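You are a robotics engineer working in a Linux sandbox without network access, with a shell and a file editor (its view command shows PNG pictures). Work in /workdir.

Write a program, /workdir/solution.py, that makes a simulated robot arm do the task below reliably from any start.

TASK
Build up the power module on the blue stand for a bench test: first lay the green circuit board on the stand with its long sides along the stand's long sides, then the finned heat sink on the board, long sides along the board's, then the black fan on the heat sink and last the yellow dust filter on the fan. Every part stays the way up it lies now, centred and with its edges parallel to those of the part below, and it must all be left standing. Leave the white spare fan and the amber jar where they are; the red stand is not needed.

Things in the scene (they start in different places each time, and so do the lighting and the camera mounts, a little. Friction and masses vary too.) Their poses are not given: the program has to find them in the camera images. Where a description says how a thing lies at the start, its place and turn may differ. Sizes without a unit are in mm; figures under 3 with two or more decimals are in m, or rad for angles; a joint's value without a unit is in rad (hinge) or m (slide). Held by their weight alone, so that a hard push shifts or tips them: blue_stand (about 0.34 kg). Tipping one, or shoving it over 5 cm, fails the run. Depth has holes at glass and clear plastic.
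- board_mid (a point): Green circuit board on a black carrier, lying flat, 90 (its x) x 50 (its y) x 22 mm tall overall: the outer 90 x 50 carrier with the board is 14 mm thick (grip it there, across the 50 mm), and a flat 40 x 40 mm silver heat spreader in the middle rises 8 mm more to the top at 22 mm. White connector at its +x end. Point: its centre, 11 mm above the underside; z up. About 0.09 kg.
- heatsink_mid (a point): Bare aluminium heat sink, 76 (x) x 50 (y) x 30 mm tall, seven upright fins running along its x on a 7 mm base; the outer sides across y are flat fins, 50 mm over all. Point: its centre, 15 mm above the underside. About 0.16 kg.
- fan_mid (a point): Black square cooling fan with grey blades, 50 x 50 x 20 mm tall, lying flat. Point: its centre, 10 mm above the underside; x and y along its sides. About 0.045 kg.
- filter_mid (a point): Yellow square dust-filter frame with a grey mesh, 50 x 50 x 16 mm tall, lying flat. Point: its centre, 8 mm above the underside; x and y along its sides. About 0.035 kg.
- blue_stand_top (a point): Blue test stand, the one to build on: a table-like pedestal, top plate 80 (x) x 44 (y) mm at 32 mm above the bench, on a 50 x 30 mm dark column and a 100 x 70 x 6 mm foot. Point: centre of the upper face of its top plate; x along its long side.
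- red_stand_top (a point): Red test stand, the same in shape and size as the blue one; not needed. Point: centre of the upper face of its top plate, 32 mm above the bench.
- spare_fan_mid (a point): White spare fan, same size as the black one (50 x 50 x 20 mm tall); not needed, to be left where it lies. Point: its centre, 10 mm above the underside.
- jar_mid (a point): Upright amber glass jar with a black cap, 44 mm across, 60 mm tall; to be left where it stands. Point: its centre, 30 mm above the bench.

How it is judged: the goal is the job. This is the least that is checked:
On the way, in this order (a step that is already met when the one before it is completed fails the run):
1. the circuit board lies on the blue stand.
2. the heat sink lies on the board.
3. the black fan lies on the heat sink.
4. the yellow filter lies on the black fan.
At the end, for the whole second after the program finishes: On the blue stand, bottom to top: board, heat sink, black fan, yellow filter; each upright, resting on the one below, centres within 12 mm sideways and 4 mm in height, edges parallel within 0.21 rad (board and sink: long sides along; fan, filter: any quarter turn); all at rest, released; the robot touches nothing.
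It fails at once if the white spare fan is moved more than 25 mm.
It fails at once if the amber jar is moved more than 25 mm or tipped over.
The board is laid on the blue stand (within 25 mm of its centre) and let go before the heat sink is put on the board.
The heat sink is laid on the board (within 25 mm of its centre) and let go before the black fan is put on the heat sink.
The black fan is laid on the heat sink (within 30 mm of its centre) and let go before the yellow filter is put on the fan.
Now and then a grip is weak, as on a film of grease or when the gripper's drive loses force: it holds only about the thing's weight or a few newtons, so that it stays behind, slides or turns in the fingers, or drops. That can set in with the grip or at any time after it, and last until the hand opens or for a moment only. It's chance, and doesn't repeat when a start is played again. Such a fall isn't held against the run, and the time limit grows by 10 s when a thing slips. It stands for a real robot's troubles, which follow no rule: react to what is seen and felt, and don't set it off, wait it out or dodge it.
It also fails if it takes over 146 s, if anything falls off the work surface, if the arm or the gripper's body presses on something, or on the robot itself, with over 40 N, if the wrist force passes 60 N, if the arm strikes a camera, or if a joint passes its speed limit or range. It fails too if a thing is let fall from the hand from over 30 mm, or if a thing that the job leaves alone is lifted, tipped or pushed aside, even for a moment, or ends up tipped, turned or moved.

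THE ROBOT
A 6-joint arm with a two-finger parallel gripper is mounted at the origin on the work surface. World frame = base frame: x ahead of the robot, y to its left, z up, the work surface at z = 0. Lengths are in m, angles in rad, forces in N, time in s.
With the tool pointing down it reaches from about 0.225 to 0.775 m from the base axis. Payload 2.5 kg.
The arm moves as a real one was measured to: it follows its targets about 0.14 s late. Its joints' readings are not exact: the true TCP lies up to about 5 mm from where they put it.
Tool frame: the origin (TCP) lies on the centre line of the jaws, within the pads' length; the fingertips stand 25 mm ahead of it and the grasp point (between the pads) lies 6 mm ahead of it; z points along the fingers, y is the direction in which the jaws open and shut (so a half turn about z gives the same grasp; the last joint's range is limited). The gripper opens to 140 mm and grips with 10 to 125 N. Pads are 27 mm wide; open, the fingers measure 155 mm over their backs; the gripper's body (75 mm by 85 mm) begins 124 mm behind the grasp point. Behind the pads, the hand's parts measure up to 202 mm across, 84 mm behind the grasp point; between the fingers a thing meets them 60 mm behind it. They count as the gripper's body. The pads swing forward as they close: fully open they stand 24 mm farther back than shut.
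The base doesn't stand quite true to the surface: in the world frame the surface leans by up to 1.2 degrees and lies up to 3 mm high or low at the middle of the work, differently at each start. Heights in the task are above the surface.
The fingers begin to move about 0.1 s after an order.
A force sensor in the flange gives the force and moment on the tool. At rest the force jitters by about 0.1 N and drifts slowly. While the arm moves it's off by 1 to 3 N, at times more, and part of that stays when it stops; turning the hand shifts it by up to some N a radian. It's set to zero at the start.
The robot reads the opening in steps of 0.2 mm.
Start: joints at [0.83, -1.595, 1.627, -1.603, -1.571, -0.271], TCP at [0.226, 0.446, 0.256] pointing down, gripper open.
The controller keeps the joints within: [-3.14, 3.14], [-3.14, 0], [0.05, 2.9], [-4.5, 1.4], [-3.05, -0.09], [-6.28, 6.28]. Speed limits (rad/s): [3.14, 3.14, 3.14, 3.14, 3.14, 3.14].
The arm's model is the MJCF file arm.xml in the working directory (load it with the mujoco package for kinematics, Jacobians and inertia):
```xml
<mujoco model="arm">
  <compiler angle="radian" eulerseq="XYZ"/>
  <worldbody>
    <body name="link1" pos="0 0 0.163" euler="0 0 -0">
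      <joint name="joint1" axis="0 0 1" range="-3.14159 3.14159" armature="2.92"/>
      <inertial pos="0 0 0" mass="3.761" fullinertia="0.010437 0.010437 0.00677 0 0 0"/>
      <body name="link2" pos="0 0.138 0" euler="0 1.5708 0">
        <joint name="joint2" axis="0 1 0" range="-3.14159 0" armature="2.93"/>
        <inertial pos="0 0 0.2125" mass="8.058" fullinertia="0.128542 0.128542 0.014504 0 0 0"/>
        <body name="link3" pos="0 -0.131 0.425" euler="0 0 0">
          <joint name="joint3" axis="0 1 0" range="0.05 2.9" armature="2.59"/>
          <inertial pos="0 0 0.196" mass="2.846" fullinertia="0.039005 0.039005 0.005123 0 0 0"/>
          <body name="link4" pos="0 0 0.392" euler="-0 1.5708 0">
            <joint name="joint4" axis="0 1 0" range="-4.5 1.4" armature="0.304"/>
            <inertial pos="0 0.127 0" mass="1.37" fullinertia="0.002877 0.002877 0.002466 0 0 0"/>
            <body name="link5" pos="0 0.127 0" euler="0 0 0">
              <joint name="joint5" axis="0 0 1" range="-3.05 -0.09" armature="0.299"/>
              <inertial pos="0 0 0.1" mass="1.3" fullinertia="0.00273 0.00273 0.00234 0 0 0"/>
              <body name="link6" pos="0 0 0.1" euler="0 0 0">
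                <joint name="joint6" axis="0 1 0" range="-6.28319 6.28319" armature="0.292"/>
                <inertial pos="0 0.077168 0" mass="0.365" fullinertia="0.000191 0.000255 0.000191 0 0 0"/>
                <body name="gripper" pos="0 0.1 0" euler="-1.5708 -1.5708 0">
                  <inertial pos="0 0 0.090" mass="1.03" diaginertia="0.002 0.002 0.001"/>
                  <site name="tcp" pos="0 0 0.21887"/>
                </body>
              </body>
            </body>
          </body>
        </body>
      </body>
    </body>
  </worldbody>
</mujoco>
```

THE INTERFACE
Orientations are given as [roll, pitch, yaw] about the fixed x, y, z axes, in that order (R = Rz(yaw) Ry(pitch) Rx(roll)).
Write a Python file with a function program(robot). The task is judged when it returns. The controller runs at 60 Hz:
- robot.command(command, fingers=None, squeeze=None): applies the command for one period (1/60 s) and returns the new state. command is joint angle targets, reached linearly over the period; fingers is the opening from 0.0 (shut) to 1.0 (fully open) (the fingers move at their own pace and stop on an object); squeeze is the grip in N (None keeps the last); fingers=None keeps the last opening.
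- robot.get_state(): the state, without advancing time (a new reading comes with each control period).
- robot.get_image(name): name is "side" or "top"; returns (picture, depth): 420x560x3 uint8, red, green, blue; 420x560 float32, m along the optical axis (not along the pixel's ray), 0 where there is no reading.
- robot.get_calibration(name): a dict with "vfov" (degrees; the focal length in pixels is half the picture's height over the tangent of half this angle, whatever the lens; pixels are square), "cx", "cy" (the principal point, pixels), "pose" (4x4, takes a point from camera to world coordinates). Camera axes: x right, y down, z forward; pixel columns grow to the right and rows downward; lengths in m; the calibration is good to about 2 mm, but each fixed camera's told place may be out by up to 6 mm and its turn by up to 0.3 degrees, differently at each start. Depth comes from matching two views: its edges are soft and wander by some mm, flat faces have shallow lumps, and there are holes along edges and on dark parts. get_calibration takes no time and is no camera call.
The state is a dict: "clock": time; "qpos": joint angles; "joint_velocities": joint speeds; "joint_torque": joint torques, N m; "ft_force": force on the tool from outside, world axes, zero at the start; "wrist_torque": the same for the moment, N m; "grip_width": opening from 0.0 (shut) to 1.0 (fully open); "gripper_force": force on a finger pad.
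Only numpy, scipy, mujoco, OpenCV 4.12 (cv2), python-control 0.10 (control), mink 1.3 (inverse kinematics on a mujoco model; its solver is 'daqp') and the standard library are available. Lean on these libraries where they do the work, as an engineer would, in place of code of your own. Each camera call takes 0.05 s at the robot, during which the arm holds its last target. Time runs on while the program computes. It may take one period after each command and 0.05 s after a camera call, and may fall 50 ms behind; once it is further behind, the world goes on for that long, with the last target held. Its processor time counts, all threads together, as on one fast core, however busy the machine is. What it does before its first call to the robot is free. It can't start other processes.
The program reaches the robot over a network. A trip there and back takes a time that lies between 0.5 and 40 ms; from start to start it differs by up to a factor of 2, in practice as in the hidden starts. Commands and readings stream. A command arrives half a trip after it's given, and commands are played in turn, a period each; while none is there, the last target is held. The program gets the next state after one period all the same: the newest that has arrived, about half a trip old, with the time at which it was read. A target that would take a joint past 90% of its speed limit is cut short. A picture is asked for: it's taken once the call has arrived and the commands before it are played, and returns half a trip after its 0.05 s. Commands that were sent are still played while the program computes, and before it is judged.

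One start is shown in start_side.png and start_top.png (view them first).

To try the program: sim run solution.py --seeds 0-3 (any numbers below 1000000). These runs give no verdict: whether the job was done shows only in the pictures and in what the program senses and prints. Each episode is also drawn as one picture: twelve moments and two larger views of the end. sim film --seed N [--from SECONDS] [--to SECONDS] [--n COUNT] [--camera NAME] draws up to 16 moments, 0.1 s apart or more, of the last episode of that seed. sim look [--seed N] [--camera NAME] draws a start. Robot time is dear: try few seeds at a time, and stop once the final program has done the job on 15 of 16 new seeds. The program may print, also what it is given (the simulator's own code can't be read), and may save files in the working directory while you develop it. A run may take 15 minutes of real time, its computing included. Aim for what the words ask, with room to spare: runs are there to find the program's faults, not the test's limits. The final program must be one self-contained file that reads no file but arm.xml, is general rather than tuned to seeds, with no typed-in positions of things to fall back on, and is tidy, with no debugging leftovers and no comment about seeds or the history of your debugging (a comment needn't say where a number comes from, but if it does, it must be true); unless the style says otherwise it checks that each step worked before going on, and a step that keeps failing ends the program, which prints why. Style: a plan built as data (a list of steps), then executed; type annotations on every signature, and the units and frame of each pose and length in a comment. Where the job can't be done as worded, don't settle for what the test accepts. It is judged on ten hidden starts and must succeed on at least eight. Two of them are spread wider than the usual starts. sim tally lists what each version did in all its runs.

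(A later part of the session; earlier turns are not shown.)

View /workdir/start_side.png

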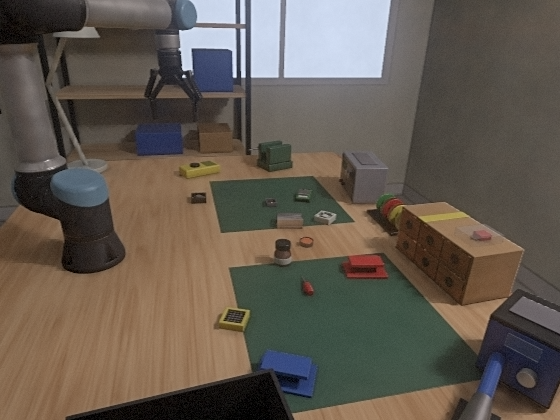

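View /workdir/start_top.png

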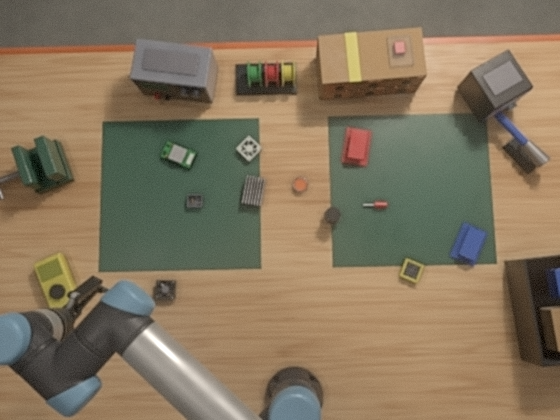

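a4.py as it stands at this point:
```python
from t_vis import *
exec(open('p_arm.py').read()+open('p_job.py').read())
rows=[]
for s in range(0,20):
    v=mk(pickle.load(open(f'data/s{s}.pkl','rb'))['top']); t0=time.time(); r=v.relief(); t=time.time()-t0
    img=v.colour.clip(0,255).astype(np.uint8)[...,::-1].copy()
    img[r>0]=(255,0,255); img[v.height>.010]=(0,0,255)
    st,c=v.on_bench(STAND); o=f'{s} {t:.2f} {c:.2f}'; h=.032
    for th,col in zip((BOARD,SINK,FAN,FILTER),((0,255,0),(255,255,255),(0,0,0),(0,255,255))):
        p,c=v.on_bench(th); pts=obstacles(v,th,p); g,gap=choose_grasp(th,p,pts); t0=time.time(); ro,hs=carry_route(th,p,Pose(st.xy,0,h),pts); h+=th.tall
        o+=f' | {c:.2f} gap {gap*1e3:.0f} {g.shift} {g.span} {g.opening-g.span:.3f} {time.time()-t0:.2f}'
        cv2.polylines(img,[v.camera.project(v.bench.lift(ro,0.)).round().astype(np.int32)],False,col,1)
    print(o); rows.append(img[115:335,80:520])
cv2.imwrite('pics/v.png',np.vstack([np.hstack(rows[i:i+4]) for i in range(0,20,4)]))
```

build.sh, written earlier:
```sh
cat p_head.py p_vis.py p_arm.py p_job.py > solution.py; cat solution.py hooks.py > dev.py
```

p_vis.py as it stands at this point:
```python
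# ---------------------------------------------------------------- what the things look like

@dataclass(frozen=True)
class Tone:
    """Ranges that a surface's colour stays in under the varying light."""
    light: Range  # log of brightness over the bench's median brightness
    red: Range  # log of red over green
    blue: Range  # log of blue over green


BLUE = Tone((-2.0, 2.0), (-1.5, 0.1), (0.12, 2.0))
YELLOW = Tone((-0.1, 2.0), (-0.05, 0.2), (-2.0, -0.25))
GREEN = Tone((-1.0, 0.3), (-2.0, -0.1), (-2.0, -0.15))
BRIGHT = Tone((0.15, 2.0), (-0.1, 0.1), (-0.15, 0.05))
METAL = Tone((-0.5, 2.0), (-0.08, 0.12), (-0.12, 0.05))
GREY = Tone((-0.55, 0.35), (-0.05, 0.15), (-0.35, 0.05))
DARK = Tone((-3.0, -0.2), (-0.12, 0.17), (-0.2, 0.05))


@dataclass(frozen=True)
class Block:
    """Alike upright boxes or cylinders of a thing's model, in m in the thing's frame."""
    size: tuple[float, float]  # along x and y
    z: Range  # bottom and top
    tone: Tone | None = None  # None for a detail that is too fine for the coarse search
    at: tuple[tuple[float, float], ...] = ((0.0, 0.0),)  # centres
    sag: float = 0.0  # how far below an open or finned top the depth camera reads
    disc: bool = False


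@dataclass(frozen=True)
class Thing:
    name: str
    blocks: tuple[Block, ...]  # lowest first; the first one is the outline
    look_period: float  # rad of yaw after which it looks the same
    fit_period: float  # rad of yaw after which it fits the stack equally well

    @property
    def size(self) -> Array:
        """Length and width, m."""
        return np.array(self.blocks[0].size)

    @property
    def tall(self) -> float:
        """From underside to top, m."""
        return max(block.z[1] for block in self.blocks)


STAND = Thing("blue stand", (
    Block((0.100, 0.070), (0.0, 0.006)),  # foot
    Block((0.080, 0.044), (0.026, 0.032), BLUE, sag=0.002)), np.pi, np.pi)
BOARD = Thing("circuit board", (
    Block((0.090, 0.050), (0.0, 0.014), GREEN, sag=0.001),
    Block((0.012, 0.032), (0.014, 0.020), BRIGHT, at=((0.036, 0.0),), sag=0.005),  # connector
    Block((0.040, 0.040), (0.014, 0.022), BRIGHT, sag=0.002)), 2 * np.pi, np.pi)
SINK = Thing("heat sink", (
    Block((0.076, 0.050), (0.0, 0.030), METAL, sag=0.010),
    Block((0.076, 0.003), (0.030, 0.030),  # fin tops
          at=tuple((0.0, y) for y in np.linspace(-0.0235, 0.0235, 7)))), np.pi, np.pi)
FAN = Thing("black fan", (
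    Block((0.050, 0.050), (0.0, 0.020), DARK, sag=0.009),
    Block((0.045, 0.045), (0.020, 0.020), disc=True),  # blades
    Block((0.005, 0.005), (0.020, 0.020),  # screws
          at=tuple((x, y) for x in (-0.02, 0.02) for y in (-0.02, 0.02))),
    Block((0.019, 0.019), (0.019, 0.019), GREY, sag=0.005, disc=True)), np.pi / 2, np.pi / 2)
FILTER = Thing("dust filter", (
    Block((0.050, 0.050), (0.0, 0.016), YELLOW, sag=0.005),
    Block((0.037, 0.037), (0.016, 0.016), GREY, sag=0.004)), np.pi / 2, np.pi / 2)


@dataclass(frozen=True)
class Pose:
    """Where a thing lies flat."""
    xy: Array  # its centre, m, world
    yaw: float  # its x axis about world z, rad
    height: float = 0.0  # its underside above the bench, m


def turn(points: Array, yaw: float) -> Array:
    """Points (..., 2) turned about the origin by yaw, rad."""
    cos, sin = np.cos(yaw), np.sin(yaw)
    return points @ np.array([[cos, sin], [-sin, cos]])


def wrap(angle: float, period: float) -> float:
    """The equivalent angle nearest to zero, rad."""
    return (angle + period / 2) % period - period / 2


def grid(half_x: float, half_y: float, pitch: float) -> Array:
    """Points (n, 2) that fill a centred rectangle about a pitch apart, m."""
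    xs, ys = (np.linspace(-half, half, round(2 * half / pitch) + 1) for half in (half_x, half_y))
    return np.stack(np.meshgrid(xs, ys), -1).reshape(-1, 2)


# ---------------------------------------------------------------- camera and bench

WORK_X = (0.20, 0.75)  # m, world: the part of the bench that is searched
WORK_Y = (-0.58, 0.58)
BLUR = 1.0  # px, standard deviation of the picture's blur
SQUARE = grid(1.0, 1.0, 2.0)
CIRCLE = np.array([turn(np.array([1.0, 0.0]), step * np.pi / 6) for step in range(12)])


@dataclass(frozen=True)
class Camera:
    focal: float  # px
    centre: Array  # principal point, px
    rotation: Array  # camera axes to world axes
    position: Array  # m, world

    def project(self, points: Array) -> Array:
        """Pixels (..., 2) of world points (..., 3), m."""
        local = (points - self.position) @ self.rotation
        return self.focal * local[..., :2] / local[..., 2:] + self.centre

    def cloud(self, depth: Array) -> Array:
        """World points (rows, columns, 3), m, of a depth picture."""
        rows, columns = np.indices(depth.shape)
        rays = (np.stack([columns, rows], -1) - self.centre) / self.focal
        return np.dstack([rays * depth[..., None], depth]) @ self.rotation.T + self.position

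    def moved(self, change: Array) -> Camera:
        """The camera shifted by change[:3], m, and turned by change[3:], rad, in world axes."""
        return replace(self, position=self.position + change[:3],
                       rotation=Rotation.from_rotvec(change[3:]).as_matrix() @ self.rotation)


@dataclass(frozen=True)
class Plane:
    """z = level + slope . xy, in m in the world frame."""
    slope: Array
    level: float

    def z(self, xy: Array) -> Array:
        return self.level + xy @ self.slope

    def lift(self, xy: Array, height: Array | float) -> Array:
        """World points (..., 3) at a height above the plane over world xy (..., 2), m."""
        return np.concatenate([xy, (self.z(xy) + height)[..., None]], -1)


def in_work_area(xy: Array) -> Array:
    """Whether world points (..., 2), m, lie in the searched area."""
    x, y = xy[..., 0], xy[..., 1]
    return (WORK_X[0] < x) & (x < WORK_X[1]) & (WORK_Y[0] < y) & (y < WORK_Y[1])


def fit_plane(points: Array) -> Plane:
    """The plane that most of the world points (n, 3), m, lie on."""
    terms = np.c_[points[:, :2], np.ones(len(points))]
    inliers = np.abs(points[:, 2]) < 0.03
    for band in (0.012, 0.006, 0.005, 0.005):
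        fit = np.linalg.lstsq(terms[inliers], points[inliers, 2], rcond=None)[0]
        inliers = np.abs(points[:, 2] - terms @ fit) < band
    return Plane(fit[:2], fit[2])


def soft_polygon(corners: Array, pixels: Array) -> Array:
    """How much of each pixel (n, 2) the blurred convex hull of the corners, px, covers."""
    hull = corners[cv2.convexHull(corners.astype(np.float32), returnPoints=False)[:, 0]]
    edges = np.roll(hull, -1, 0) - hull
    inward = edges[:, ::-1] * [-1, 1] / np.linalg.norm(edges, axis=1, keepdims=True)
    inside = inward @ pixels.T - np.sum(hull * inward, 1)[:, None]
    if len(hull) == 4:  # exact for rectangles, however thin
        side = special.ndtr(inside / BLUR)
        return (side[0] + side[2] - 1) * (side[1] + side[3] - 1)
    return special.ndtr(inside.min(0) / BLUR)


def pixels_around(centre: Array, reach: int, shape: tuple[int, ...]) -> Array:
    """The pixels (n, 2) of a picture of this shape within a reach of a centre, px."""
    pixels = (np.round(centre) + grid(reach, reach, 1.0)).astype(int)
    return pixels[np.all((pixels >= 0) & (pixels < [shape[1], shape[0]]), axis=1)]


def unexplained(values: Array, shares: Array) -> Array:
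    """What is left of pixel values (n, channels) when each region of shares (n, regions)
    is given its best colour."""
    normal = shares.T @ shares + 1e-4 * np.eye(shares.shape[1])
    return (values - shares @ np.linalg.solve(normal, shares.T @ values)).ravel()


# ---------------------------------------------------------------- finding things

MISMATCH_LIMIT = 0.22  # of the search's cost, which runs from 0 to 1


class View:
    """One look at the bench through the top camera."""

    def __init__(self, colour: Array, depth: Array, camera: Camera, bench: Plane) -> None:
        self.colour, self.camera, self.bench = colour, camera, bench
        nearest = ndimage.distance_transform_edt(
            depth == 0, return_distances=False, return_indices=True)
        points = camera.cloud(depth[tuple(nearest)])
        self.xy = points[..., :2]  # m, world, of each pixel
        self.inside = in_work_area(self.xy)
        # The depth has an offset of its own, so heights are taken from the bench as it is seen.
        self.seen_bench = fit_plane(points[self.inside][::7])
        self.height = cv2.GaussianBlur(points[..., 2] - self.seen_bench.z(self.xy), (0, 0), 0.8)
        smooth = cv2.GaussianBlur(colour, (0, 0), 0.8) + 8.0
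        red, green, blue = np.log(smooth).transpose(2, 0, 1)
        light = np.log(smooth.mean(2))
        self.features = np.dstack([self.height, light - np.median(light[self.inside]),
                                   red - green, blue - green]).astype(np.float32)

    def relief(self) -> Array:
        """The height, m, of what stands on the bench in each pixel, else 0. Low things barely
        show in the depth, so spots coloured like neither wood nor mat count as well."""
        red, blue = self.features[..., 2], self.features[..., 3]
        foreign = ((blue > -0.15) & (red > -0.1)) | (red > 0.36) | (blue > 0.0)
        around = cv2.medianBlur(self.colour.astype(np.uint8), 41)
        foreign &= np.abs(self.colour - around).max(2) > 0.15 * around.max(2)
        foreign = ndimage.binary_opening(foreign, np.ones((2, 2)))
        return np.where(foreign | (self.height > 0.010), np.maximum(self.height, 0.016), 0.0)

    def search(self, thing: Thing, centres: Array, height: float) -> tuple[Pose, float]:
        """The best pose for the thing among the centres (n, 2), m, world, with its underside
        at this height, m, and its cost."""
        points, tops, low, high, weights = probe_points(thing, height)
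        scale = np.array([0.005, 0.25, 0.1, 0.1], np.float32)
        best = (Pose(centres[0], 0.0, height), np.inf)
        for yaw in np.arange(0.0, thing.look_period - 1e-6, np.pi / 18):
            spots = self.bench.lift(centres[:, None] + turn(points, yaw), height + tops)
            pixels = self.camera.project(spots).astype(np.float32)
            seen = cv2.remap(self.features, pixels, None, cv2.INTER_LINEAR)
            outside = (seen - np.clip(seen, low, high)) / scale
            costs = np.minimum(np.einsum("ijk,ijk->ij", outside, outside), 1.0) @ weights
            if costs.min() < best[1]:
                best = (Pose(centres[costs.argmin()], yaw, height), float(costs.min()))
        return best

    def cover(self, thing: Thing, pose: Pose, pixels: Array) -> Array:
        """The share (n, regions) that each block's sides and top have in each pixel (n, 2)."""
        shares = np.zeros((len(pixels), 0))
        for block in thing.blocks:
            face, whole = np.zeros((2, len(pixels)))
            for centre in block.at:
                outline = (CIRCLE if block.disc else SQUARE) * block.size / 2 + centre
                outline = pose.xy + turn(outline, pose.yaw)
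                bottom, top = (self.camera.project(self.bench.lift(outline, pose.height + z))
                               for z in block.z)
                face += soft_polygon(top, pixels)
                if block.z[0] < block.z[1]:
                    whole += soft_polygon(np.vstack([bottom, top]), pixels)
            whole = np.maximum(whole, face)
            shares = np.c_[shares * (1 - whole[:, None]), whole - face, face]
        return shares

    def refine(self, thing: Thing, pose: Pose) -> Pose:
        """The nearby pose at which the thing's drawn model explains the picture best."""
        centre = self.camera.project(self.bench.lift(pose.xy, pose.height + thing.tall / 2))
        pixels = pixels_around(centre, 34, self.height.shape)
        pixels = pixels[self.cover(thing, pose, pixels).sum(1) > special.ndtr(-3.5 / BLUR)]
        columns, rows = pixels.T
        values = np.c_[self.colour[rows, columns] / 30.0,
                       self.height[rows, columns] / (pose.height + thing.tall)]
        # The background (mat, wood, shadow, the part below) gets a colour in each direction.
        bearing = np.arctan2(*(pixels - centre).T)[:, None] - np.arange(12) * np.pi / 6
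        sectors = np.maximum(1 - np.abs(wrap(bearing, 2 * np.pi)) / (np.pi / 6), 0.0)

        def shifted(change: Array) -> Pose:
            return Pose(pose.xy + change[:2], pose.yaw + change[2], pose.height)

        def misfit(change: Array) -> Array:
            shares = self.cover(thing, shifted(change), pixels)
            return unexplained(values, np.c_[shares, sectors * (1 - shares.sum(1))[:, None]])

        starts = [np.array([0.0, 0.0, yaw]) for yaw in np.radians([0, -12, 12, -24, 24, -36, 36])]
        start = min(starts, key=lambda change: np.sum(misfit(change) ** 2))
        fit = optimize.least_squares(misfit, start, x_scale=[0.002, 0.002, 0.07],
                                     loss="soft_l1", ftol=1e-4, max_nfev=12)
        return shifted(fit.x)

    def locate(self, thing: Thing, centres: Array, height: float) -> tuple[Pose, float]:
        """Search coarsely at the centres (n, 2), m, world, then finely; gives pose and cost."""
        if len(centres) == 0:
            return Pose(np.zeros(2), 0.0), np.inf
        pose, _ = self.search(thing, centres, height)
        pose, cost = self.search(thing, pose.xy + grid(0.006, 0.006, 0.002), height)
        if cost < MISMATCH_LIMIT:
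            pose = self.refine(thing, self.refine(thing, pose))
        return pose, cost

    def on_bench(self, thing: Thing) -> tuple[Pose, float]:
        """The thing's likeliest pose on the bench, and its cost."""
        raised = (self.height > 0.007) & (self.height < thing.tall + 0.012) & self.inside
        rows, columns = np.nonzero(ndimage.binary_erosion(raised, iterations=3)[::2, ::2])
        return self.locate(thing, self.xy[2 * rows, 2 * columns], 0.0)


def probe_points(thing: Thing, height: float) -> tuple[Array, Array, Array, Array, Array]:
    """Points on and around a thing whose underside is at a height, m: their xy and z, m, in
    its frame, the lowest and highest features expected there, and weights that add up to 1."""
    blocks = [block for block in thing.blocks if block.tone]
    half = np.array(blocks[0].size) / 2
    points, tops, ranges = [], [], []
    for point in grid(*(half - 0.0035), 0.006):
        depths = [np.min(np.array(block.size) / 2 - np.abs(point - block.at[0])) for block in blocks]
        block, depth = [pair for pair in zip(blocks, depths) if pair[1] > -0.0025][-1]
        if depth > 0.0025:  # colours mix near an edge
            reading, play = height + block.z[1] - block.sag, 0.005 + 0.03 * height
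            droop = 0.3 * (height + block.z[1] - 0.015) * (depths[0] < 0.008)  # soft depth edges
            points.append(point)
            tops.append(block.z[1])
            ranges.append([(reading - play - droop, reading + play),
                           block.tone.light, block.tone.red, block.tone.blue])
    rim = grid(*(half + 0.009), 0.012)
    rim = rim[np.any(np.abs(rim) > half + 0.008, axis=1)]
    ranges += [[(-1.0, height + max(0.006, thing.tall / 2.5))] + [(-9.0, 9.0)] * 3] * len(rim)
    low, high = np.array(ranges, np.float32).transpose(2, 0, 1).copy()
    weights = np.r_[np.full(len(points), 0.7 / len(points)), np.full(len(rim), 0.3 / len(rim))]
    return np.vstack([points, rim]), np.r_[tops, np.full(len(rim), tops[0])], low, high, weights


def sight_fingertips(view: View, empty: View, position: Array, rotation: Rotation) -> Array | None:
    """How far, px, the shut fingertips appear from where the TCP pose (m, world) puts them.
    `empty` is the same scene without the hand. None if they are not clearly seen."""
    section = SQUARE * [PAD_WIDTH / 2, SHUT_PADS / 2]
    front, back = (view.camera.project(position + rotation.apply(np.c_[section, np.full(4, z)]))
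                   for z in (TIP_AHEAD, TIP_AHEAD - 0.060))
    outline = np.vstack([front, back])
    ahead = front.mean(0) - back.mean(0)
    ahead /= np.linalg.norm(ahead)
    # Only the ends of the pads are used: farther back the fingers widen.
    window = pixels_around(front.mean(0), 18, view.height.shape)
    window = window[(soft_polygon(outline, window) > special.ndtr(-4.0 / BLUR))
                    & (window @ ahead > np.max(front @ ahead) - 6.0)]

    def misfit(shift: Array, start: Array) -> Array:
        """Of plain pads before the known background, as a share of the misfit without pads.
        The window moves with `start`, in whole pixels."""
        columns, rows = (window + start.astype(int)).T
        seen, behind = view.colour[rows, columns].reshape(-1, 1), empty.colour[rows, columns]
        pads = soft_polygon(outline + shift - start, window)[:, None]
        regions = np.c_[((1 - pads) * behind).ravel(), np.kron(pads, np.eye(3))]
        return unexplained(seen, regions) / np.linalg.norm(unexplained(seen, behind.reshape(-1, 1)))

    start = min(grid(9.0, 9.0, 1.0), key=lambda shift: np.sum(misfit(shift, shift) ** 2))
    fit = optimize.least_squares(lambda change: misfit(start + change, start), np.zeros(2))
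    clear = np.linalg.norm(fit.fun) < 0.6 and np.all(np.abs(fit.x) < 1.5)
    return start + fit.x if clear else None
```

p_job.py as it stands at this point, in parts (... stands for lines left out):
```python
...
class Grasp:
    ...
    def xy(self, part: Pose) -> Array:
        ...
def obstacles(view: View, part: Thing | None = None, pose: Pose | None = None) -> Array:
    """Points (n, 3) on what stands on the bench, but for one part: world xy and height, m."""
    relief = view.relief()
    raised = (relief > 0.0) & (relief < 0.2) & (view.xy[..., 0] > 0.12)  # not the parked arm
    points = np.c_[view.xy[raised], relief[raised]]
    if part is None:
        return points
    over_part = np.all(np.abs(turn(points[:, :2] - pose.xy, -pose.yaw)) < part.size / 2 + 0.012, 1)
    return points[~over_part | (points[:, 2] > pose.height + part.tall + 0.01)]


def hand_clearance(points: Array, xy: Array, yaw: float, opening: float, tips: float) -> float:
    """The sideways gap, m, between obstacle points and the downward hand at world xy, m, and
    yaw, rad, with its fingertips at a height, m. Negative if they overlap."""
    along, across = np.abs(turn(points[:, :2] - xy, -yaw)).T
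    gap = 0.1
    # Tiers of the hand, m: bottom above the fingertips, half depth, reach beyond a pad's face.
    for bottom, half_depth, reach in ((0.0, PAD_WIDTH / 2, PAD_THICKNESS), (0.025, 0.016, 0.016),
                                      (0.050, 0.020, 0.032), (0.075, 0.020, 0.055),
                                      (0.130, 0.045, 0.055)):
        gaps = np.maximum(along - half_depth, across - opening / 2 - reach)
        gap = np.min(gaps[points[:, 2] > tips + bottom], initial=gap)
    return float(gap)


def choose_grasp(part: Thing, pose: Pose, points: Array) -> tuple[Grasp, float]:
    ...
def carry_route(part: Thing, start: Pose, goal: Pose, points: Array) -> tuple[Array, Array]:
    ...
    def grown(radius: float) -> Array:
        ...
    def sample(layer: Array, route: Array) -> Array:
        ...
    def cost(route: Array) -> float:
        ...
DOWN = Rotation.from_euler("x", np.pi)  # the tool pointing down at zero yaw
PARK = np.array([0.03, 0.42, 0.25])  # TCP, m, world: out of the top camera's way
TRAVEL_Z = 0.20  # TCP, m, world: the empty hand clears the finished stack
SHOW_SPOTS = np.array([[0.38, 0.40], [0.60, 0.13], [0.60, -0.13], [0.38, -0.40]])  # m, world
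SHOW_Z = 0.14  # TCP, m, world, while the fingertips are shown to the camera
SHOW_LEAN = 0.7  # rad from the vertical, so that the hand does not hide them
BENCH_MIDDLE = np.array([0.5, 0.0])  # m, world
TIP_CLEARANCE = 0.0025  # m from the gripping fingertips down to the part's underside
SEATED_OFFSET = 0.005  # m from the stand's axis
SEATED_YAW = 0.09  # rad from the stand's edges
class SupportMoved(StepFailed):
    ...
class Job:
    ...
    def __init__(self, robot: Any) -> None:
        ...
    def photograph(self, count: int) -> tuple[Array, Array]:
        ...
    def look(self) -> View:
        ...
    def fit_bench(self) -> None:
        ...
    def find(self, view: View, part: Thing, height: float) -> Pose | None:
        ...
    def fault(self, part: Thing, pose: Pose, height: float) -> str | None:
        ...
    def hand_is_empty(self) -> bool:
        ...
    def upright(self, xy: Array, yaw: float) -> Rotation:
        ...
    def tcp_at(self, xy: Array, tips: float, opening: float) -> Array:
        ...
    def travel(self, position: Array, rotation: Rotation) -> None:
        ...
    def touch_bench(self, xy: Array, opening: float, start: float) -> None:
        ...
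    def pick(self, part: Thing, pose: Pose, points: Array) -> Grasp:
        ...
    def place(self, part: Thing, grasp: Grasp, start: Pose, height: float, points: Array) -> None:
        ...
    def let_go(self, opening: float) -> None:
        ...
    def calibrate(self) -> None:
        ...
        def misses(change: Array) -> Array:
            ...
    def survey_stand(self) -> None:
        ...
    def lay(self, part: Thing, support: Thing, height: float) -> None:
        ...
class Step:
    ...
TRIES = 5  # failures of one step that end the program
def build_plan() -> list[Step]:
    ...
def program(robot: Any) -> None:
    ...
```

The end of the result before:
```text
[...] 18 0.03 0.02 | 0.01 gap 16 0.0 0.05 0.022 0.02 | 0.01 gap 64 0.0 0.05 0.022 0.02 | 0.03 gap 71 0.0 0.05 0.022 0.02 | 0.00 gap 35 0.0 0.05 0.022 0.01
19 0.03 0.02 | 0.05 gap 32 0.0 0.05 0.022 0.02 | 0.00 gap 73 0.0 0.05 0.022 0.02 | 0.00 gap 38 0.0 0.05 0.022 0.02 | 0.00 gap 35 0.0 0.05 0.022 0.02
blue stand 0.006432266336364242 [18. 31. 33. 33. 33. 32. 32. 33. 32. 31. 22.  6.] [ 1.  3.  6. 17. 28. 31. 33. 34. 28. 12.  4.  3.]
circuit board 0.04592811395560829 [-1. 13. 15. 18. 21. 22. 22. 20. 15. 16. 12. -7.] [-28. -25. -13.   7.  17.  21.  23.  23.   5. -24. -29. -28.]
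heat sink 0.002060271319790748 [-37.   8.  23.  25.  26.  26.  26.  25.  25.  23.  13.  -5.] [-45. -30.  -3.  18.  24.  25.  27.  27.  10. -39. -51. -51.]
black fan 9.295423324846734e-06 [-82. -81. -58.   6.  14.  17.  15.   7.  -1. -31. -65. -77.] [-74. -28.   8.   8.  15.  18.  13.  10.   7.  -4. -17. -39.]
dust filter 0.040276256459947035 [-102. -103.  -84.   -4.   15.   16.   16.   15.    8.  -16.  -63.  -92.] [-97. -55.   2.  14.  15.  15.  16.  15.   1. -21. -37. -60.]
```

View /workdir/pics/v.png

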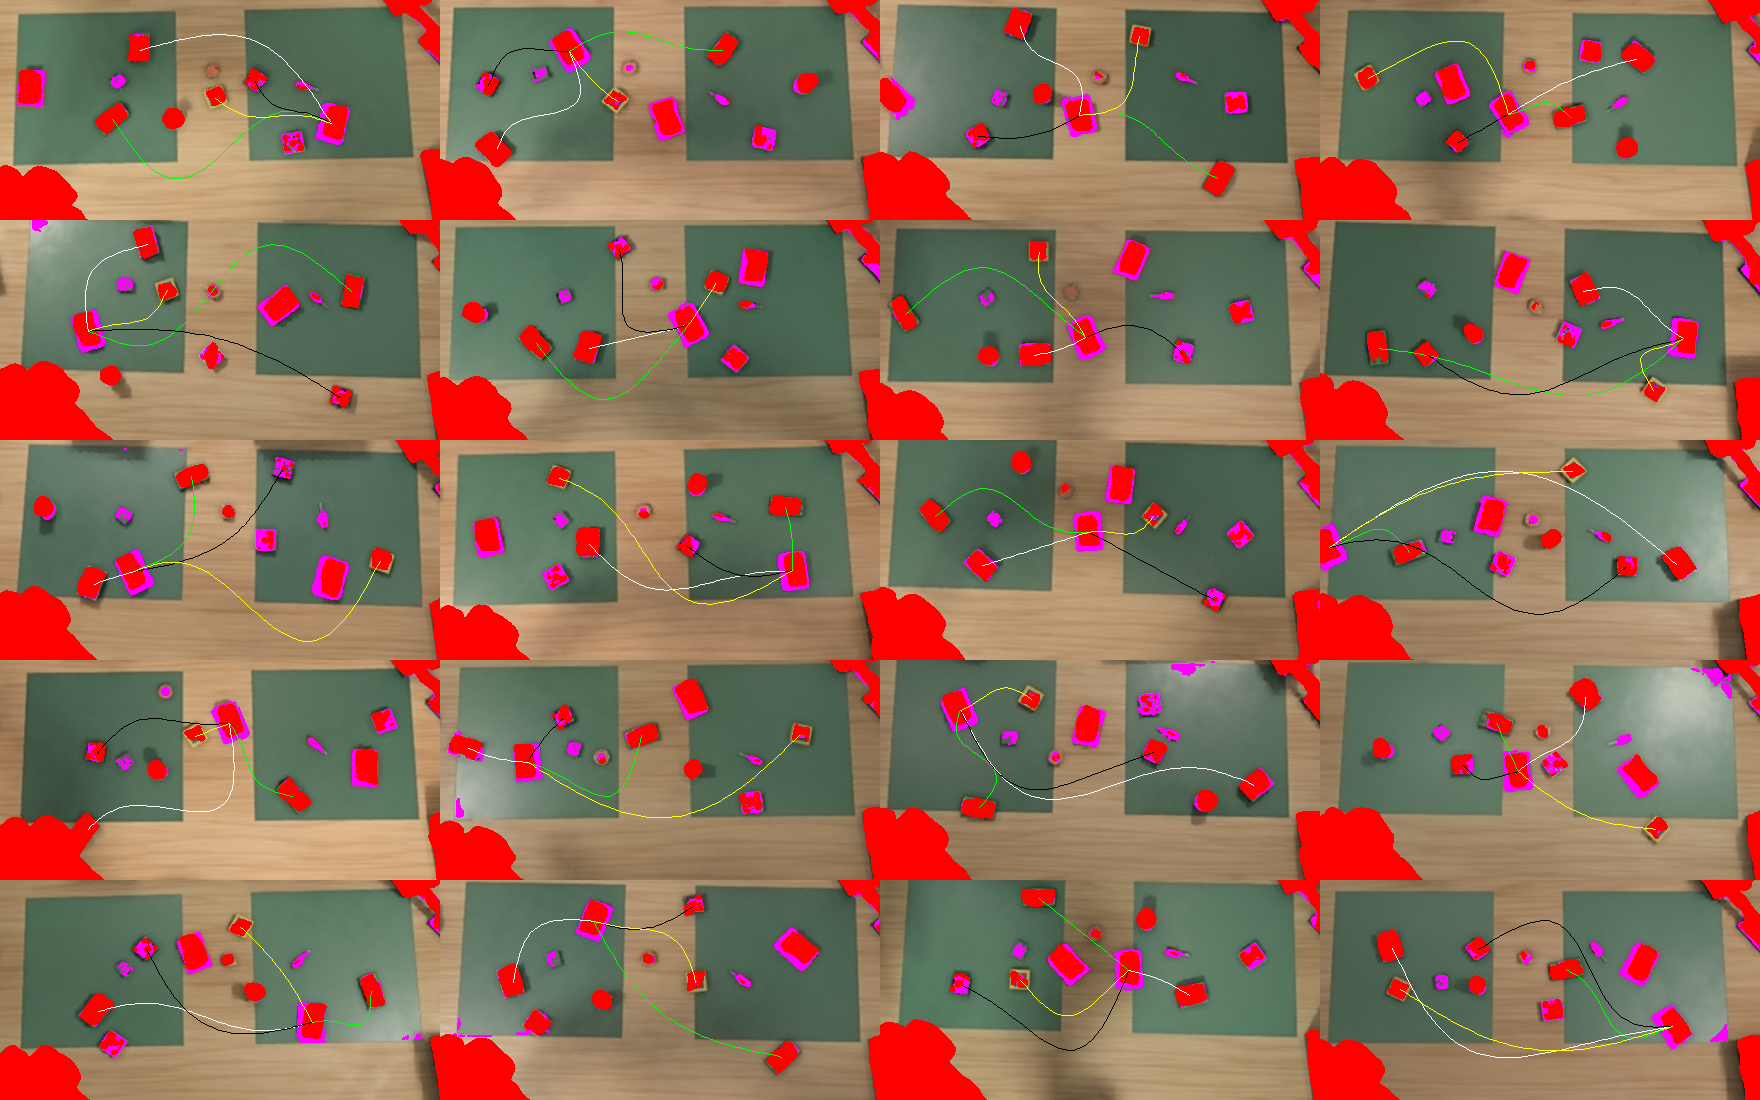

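```bash
cd /workdir; python - <<'E'
s=open('p_vis.py').read()
a=s.index("        foreign = ((blue > -0.15)"); b=s.index("        return np.where(foreign")
s=s[:a]+'''        around = cv2.medianBlur(self.colour.astype(np.uint8), 41)
        stands_out = np.abs(self.colour - around).max(2) > 0.15 * around.max(2)  # unlike glare
        foreign = ((blue > -0.15) & (red > -0.1) & stands_out) | (red > 0.36) | (blue > 0.05)
        foreign = ndimage.binary_dilation(ndimage.binary_opening(foreign, np.ones((2, 2))))
'''+s[b:]
s=s.replace('''        centre = self.camera.project(self.bench.lift(pose.xy, pose.height + thing.tall / 2))
        pixels = pixels_around(centre, 34, self.height.shape)
        pixels = pixels[self.cover(thing, pose, pixels).sum(1) > special.ndtr(-3.5 / BLUR)]
''','''        pixels = self.patch(thing, pose, 3.5)
''').replace("np.arctan2(*(pixels - centre).T)","np.arctan2(*(pixels - pixels.mean(0)).T)")
s=s.replace('''    def refine(self''','''    def patch(self, thing: Thing, pose: Pose, margin: float) -> Array:
        """The pixels (n, 2) on the thing or within a margin of it, px."""
        centre = self.camera.project(self.bench.lift(pose.xy, pose.height + thing.tall / 2))
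        pixels = pixels_around(centre, 34, self.height.shape)
        return pixels[self.cover(thing, pose, pixels).sum(1) > special.ndtr(-margin / BLUR)]

    def refine(self''')
s=s.replace("WORK_X = (0.20, 0.75)","WORK_X = (0.16, 0.77)").replace("WORK_Y = (-0.58, 0.58)","WORK_Y = (-0.63, 0.63)")
open('p_vis.py','w').write(s)
s=open('p_job.py').read()
a=s.index("    relief = view.relief()"); b=s.index("def hand_clearance")
s=s[:a]+'''    relief = view.relief()
    if part is not None:
        columns, rows = view.patch(part, pose, 5.0).T
        relief[rows, columns] *= relief[rows, columns] > pose.height + part.tall + 0.01
    raised = (relief > 0.0) & (relief < 0.2) & (view.xy[..., 0] > 0.12)  # not the parked arm
    return np.c_[view.xy[raised], relief[raised]]


'''+s[b:]
open('p_job.py','w').write(s)
E
python a4.py; sh build.sh; sim run dev.py --seeds 2-5
```

```text
0 0.03 0.01 | 0.00 gap 41 0.0 0.05 0.022 0.02 | 0.02 gap 56 0.0 0.05 0.022 0.02 | 0.00 gap 48 0.0 0.05 0.022 0.02 | 0.02 gap 38 0.0 0.05 0.022 0.02
1 0.03 0.00 | 0.03 gap 68 0.0 0.05 0.022 0.02 | 0.00 gap -22 0.016 0.05 0.022 0.02 | 0.01 gap 58 0.0 0.05 0.022 0.02 | 0.00 gap 31 0.0 0.05 0.022 0.02
2 0.03 0.02 | 0.11 gap 100 0.0 0.05 0.022 0.01 | 0.00 gap 29 0.0 0.05 0.022 0.02 | 0.00 gap 51 0.0 0.05 0.022 0.02 | 0.01 gap 71 0.0 0.05 0.022 0.02
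3 0.04 0.01 | 0.04 gap 80 0.0 0.05 0.022 0.02 | 0.01 gap 57 0.0 0.05 0.022 0.02 | 0.00 gap 53 0.0 0.05 0.022 0.02 | 0.00 gap 87 0.0 0.05 0.022 0.02
4 0.04 0.00 | 0.00 gap 28 0.0 0.05 0.022 0.02 | 0.00 gap 55 0.0 0.05 0.022 0.02 | 0.01 gap 100 0.0 0.05 0.022 0.02 | 0.00 gap 59 0.0 0.05 0.022 0.02
5 0.03 0.01 | 0.00 gap 48 0.0 0.05 0.022 0.02 | 0.00 gap 53 0.0 0.05 0.022 0.02 | 0.00 gap 69 0.0 0.05 0.022 0.02 | 0.02 gap 29 0.0 0.05 0.022 0.02
6 0.03 0.01 | 0.02 gap 100 0.0 0.05 0.022 0.02 | 0.00 gap 75 0.0 0.05 0.022 0.02 | 0.01 gap 91 0.0 0.05 0.022 0.02 | 0.00 gap 72 0.0 0.05 0.022 0.02
7 0.04 0.03 | 0.01 gap 20 0.0 0.05 0.022 0.02 | 0.00 gap 40 0.0 0.05 0.022 0.02 | 0.01 gap 48 0.0 0.05 0.022 0.02 | 0.01 gap 87 0.0 0.05 0.022 0.02
8 0.03 0.01 | 0.04 gap 32 0.0 0.05 0.022 0.02 | 0.01 gap 11 0.0 0.05 0.022 0.02 | 0.00 gap 61 0.0 0.05 0.022 0.02 | 0.02 gap 56 0.0 0.05 0.022 0.02
9 0.04 0.01 | 0.01 gap 74 0.0 0.05 0.022 0.02 | 0.00 gap 29 0.0 0.05 0.022 0.02 | 0.01 gap 91 0.0 0.05 0.022 0.02 | 0.00 gap 57 0.0 0.05 0.022 0.02
10 0.03 0.03 | 0.01 gap 86 0.0 0.05 0.022 0.02 | 0.00 gap 35 0.0 0.05 0.022 0.02 | 0.00 gap 100 0.0 0.05 0.022 0.02 | 0.01 gap 51 0.0 0.05 0.022 0.02
11 0.03 0.01 | 0.04 gap 44 0.0 0.05 0.022 0.02 | 0.01 gap 47 0.0 0.05 0.022 0.02 | 0.01 gap 47 0.0 0.05 0.022 0.02 | 0.04 gap 34 0.0 0.05 0.022 0.02
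12 0.03 0.01 | 0.00 gap 84 0.0 0.05 0.022 0.02 | 0.21 gap -28 -0.016 0.05 0.022 0.02 | 0.00 gap 40 0.0 0.05 0.022 0.02 | 0.03 gap 41 0.0 0.05 0.022 0.02
13 0.03 0.00 | 0.09 gap 64 0.0 0.05 0.022 0.02 | 0.00 gap 17 0.0 0.05 0.022 0.02 | 0.00 gap 46 0.0 0.05 0.022 0.02 | 0.02 gap 74 0.0 0.05 0.022 0.02
14 0.04 0.00 | 0.01 gap 4 -0.008 0.05 0.012 0.02 | 0.01 gap 45 0.0 0.05 0.022 0.02 | 0.00 gap 38 0.0 0.05 0.022 0.02 | 0.00 gap 59 0.0 0.05 0.022 0.02
15 0.03 0.00 | 0.07 gap 28 0.0 0.05 0.022 0.02 | 0.09 gap 52 0.0 0.05 0.022 0.02 | 0.00 gap 51 0.0 0.05 0.022 0.02 | 0.01 gap 59 0.0 0.05 0.022 0.02
16 0.03 0.00 | 0.02 gap 85 0.0 0.05 0.022 0.02 | 0.00 gap 16 0.0 0.05 0.022 0.02 | 0.00 gap 37 0.0 0.05 0.022 0.02 | 0.01 gap 53 0.0 0.05 0.022 0.02
17 0.04 0.00 | 0.06 gap 100 0.0 0.05 0.022 0.02 | 0.01 gap 58 0.0 0.05 0.022 0.02 | 0.00 gap 67 0.0 0.05 0.022 0.02 | 0.01 gap 86 0.0 0.05 0.022 0.02
18 0.03 0.02 | 0.00 gap 16 0.0 0.05 0.022 0.02 | 0.01 gap 61 0.0 0.05 0.022 0.01 | 0.03 gap 71 0.0 0.05 0.022 0.02 | 0.00 gap 33 0.0 0.05 0.022 0.02
19 0.03 0.02 | 0.05 gap 30 0.0 0.05 0.022 0.02 | 0.00 gap 73 0.0 0.05 0.022 0.02 | 0.00 gap 38 0.0 0.05 0.022 0.02 | 0.00 gap 33 0.0 0.05 0.022 0.02
seed 2: ran (83.57 s, 2.42 s of it while the program computed)
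  peaks (forces smoothed over 0.04 s; joint_speed as a share of its limit): {'wrist_N': 7.47, 'joint_speed': 0.62}
  printed:
      8.3 s  done: calibrate the camera
          [8.3] see blue stand h=0.000 [0.449 0.011] c=0.01
          [15.3] feel -2.7 peak 11N w=0.0 gf=0.0
     16.1 s  done: survey the stand
          [16.1] see circuit board h=0.000 [ 0.288 -0.358] c=0.10
          [16.1] see blue stand h=0.000 [0.45  0.011] c=0.01
          [20.9] feel 0.3 peak 8N w=72.0 gf=0.0
          [27.3] feel -0.2 peak 6N w=49.2 gf=14.9
          [30.2] see circuit board h=0.032 [0.449 0.012] c=0.10 REL [-0.5  1. ] -1.8deg
     30.2 s  done: lay the circuit board on the blue stand
          [30.2] see heat sink h=0.000 [0.695 0.181] c=0.00
          [30.2] see circuit board h=0.032 [0.449 0.012] c=0.10 REL [-0.5  1. ] -1.8deg
          [35.4] feel 0.2 peak 4N w=72.0 gf=0.0
          [42.5] feel -0.3 peak 7N w=49.4 gf=15.7
          [45.4] see heat sink h=0.054 [0.454 0.012] c=0.04 REL [ 4.9 -0. ] 0.3deg
     45.4 s  done: lay the heat sink on the circuit board
          [45.4] see black fan h=0.000 [0.39  0.281] c=0.00
          [45.4] see heat sink h=0.054 [0.454 0.012] c=0.04 REL [ 4.9 -0. ] 0.3deg
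          [50.5] feel 0.3 peak 10N w=72.0 gf=0.0
     51.9 s  could not lay the black fan on the heat sink: the black fan slipped out of the hand
          [54.5] see black fan h=0.000 [0.392 0.283] c=0.00
          [54.5] see heat sink h=0.054 [0.454 0.012] c=0.04 REL [ 4.9 -0. ] 0.3deg
          [59.5] feel 0.1 peak 9N w=72.0 gf=0.0
          [65.2] feel -0.4 peak 5N w=49.4 gf=15.4
          [68.3] see black fan h=0.084 [0.452 0.011] c=0.04 REL [ 2.2 -0.7] -0.1deg
     68.3 s  done: lay the black fan on the heat sink
          [68.3] see dust filter h=0.000 [ 0.671 -0.151] c=0.02
          [68.3] see black fan h=0.084 [0.452 0.011] c=0.04 REL [ 2.2 -0.7] -0.1deg
          [73.8] feel -0.1 peak 6N w=72.0 gf=0.0
          [79.3] feel -0.6 peak 5N w=49.2 gf=15.1
          [82.1] see dust filter h=0.104 [0.45  0.011] c=0.04 REL [0.5 0.1] 0.8deg
     82.1 s  done: lay the dust filter on the black fan
    /workdir/data/run_8727528.pkl
seed 3: ran (115.88 s, 3.2 s of it while the program computed)
  peaks (forces smoothed over 0.04 s; joint_speed as a share of its limit): {'wrist_N': 7.49, 'joint_speed': 0.63}
  printed:
      8.2 s  done: calibrate the camera
          [8.2] see blue stand h=0.000 [0.437 0.34 ] c=0.00
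          [15.6] feel -3.2 peak 7N w=0.0 gf=0.0
     16.4 s  done: survey the stand
          [16.4] see circuit board h=0.000 [ 0.559 -0.368] c=0.00
          [16.4] see blue stand h=0.000 [0.438 0.342] c=0.01
          [21.9] feel -2.1 peak 5N w=72.0 gf=0.0
          [30.3] feel 0.1 peak 6N w=49.0 gf=15.7
          [32.9] see circuit board h=0.032 [0.437 0.341] c=0.05 REL [0.4 0.5] 0.3deg
     32.9 s  done: lay the circuit board on the blue stand
          [32.9] see heat sink h=0.000 [0.679 0.191] c=0.00
          [32.9] see circuit board h=0.032 [0.437 0.341] c=0.05 REL [0.4 0.5] 0.3deg
          [38.0] feel 0.5 peak 6N w=72.0 gf=0.0
          [44.7] feel -0.3 peak 5N w=49.4 gf=16.0
          [47.2] see heat sink h=0.054 [0.432 0.336] c=0.00 REL [-6.4 -3.1] 0.0deg
     47.2 s  could not lay the heat sink on the circuit board: the heat sink is 7.1 mm and 0.00 rad out of place
          [47.2] see heat sink h=0.054 [0.432 0.336] c=0.00 REL [-6.4 -3.1] 0.0deg
          [52.4] feel None peak 1N w=72.0 gf=0.0
          [57.6] feel 0.2 peak 5N w=49.4 gf=15.3
          [60.1] see heat sink h=0.054 [0.443 0.34 ] c=0.00 REL [ 5.3 -3. ] -0.4deg
     60.1 s  could not lay the heat sink on the circuit board: the heat sink is 6.1 mm and 0.01 rad out of place
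          [60.1] see heat sink h=0.054 [0.443 0.34 ] c=0.00 REL [ 5.3 -3. ] -0.4deg
          [65.1] feel None peak 2N w=72.0 gf=0.0
          [70.2] feel 0.2 peak 4N w=49.6 gf=15.2
          [72.8] see heat sink h=0.054 [0.433 0.336] c=0.00 REL [-4.9 -2.9] -1.1deg
     72.8 s  could not lay the heat sink on the circuit board: the heat sink is 5.8 mm and 0.02 rad out of place
          [72.8] see heat sink h=0.054 [0.433 0.336] c=0.00 REL [-4.9 -2.9] -1.1deg
          [78.0] feel None peak 1N w=72.0 gf=0.0
          [83.2] feel 0.2 peak 5N w=49.4 gf=15.6
          [85.7] see heat sink h=0.054 [0.441 0.343] c=0.01 REL [4.4 1.1] -0.7deg
     85.7 s  done: lay the heat sink on the circuit board
          [85.7] see black fan h=0.084 [0.438 0.334] c=0.35 REL [-1.3 -6.9] 1.0deg
          [85.7] see black fan h=0.000 [ 0.276 -0.333] c=0.01
          [85.7] see heat sink h=0.054 [0.441 0.343] c=0.01 REL [4.4 1.1] -0.7deg
          [91.9] feel -0.7 peak 10N w=72.0 gf=0.0
          [98.5] feel 5.0 peak 10N w=48.7 gf=22.6
          [101.0] see black fan h=0.084 [0.438 0.343] c=0.00 REL [1.4 1.3] -0.6deg
    101.0 s  done: lay the black fan on the heat sink
          [101.0] see dust filter h=0.000 [0.552 0.132] c=0.00
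          [101.0] see black fan h=0.084 [0.438 0.343] c=0.00 REL [1.4 1.3] -0.6deg
          [106.0] feel -0.0 peak 6N w=72.0 gf=0.0
          [111.1] feel -0.0 peak 5N w=49.4 gf=15.3
          [114.4] see dust filter h=0.104 [0.439 0.343] c=0.00 REL [2.1 1.4] 1.5deg
    114.4 s  done: lay the dust filter on the black fan
    /workdir/data/run_8751395.pkl
seed 4: ran (72.15 s, 2.1 s of it while the program computed)
  peaks (forces smoothed over 0.04 s; joint_speed as a share of its limit): {'wrist_N': 6.34, 'joint_speed': 0.62}
  printed:
      8.2 s  done: calibrate the camera
          [8.2] see blue stand h=0.000 [0.462 0.061] c=0.01
          [14.6] feel 1.5 peak 6N w=0.0 gf=0.0
     15.4 s  done: survey the stand
          [15.4] see circuit board h=0.000 [ 0.454 -0.105] c=0.03
          [15.4] see blue stand h=0.000 [0.462 0.061] c=0.01
          [20.1] feel -0.1 peak 9N w=72.0 gf=0.0
          [25.8] feel -0.1 peak 7N w=49.0 gf=15.8
          [28.6] see circuit board h=0.032 [0.463 0.06 ] c=0.07 REL [ 1.1 -1.4] -0.2deg
     28.6 s  done: lay the circuit board on the blue stand
          [28.6] see heat sink h=0.000 [ 0.618 -0.287] c=0.02
          [28.6] see circuit board h=0.032 [0.463 0.06 ] c=0.07 REL [ 1.1 -1.4] -0.2deg
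          [34.3] feel 0.6 peak 5N w=72.0 gf=0.0
          [41.3] feel -0.3 peak 6N w=49.4 gf=15.8
          [44.0] see heat sink h=0.054 [0.463 0.06 ] c=0.02 REL [ 0.5 -0.9] -0.1deg
     44.0 s  done: lay the heat sink on the circuit board
          [44.0] see black fan h=0.000 [0.383 0.195] c=0.00
          [44.0] see heat sink h=0.054 [0.463 0.06 ] c=0.02 REL [ 0.5 -0.9] -0.1deg
          [48.8] feel -0.1 peak 10N w=72.0 gf=0.0
          [53.9] feel -0.4 peak 6N w=49.4 gf=15.3
          [56.5] see black fan h=0.084 [0.462 0.058] c=0.10 REL [-1.2 -2.4] 1.2deg
     56.5 s  done: lay the black fan on the heat sink
          [56.5] see dust filter h=0.000 [0.555 0.449] c=0.02
          [56.5] see black fan h=0.084 [0.462 0.058] c=0.10 REL [-1.2 -2.4] 1.2deg
          [61.1] feel 0.5 peak 6N w=72.0 gf=0.0
          [68.0] feel None peak 3N w=49.4 gf=13.8
          [70.7] see dust filter h=0.104 [0.463 0.061] c=0.02 REL [ 0.9 -0.7] 0.3deg
     70.7 s  done: lay the dust filter on the black fan
    /workdir/data/run_8725368.pkl
seed 5: ran (74.48 s, 2.13 s of it while the program computed)
  peaks (forces smoothed over 0.04 s; joint_speed as a share of its limit): {'wrist_N': 7.09, 'joint_speed': 0.63}
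  printed:
      8.4 s  done: calibrate the camera
          [8.4] see blue stand h=0.000 [ 0.47  -0.116] c=0.00
          [15.5] feel -2.7 peak 5N w=0.0 gf=0.0
     16.3 s  done: survey the stand
          [16.3] see circuit board h=0.000 [0.425 0.292] c=0.01
          [16.3] see blue stand h=0.000 [ 0.471 -0.116] c=0.00
          [21.1] feel -0.4 peak 8N w=72.0 gf=0.0
          [28.2] feel -0.4 peak 6N w=49.2 gf=14.9
          [31.4] see circuit board h=0.032 [ 0.471 -0.115] c=0.07 REL [0.1 0.2] -0.2deg
     31.4 s  done: lay the circuit board on the blue stand
          [31.4] see heat sink h=0.000 [0.411 0.151] c=0.01
          [31.4] see circuit board h=0.032 [ 0.471 -0.115] c=0.07 REL [0.1 0.2] -0.2deg
          [36.4] feel -0.2 peak 10N w=72.0 gf=0.0
          [42.8] feel -0.3 peak 5N w=49.4 gf=15.6
          [45.9] see heat sink h=0.054 [ 0.473 -0.115] c=0.00 REL [ 2.  -0.8] 0.3deg
     45.9 s  done: lay the heat sink on the circuit board
          [45.9] see black fan h=0.000 [0.682 0.067] c=0.00
          [45.9] see heat sink h=0.054 [ 0.473 -0.115] c=0.00 REL [ 2.  -0.8] 0.3deg
          [51.0] feel 0.1 peak 5N w=72.0 gf=0.0
          [56.9] feel -0.4 peak 5N w=49.4 gf=15.2
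          [60.0] see black fan h=0.084 [ 0.472 -0.116] c=0.00 REL [ 1.2 -0.8] 0.4deg
     60.0 s  done: lay the black fan on the heat sink
          [60.0] see dust filter h=0.000 [ 0.583 -0.193] c=0.05
          [60.0] see black fan h=0.084 [ 0.472 -0.116] c=0.00 REL [ 1.2 -0.8] 0.4deg
          [65.4] feel -0.1 peak 6N w=72.0 gf=0.0
          [69.9] feel 2.1 peak 5N w=48.7 gf=23.0
          [72.9] see dust filter h=0.104 [ 0.472 -0.114] c=0.02 REL [2.4 0.8] 0.3deg
     72.9 s  done: lay the dust filter on the black fan
    /workdir/data/run_8720405.pkl
seed 2 drawn, picture: /workdir/pics/film_30_2.png
seed 3 drawn, picture: /workdir/pics/film_30_3.png
seed 4 drawn, picture: /workdir/pics/film_30_4.png
seed 5 drawn, picture: /workdir/pics/film_30_5.png
4 run
```

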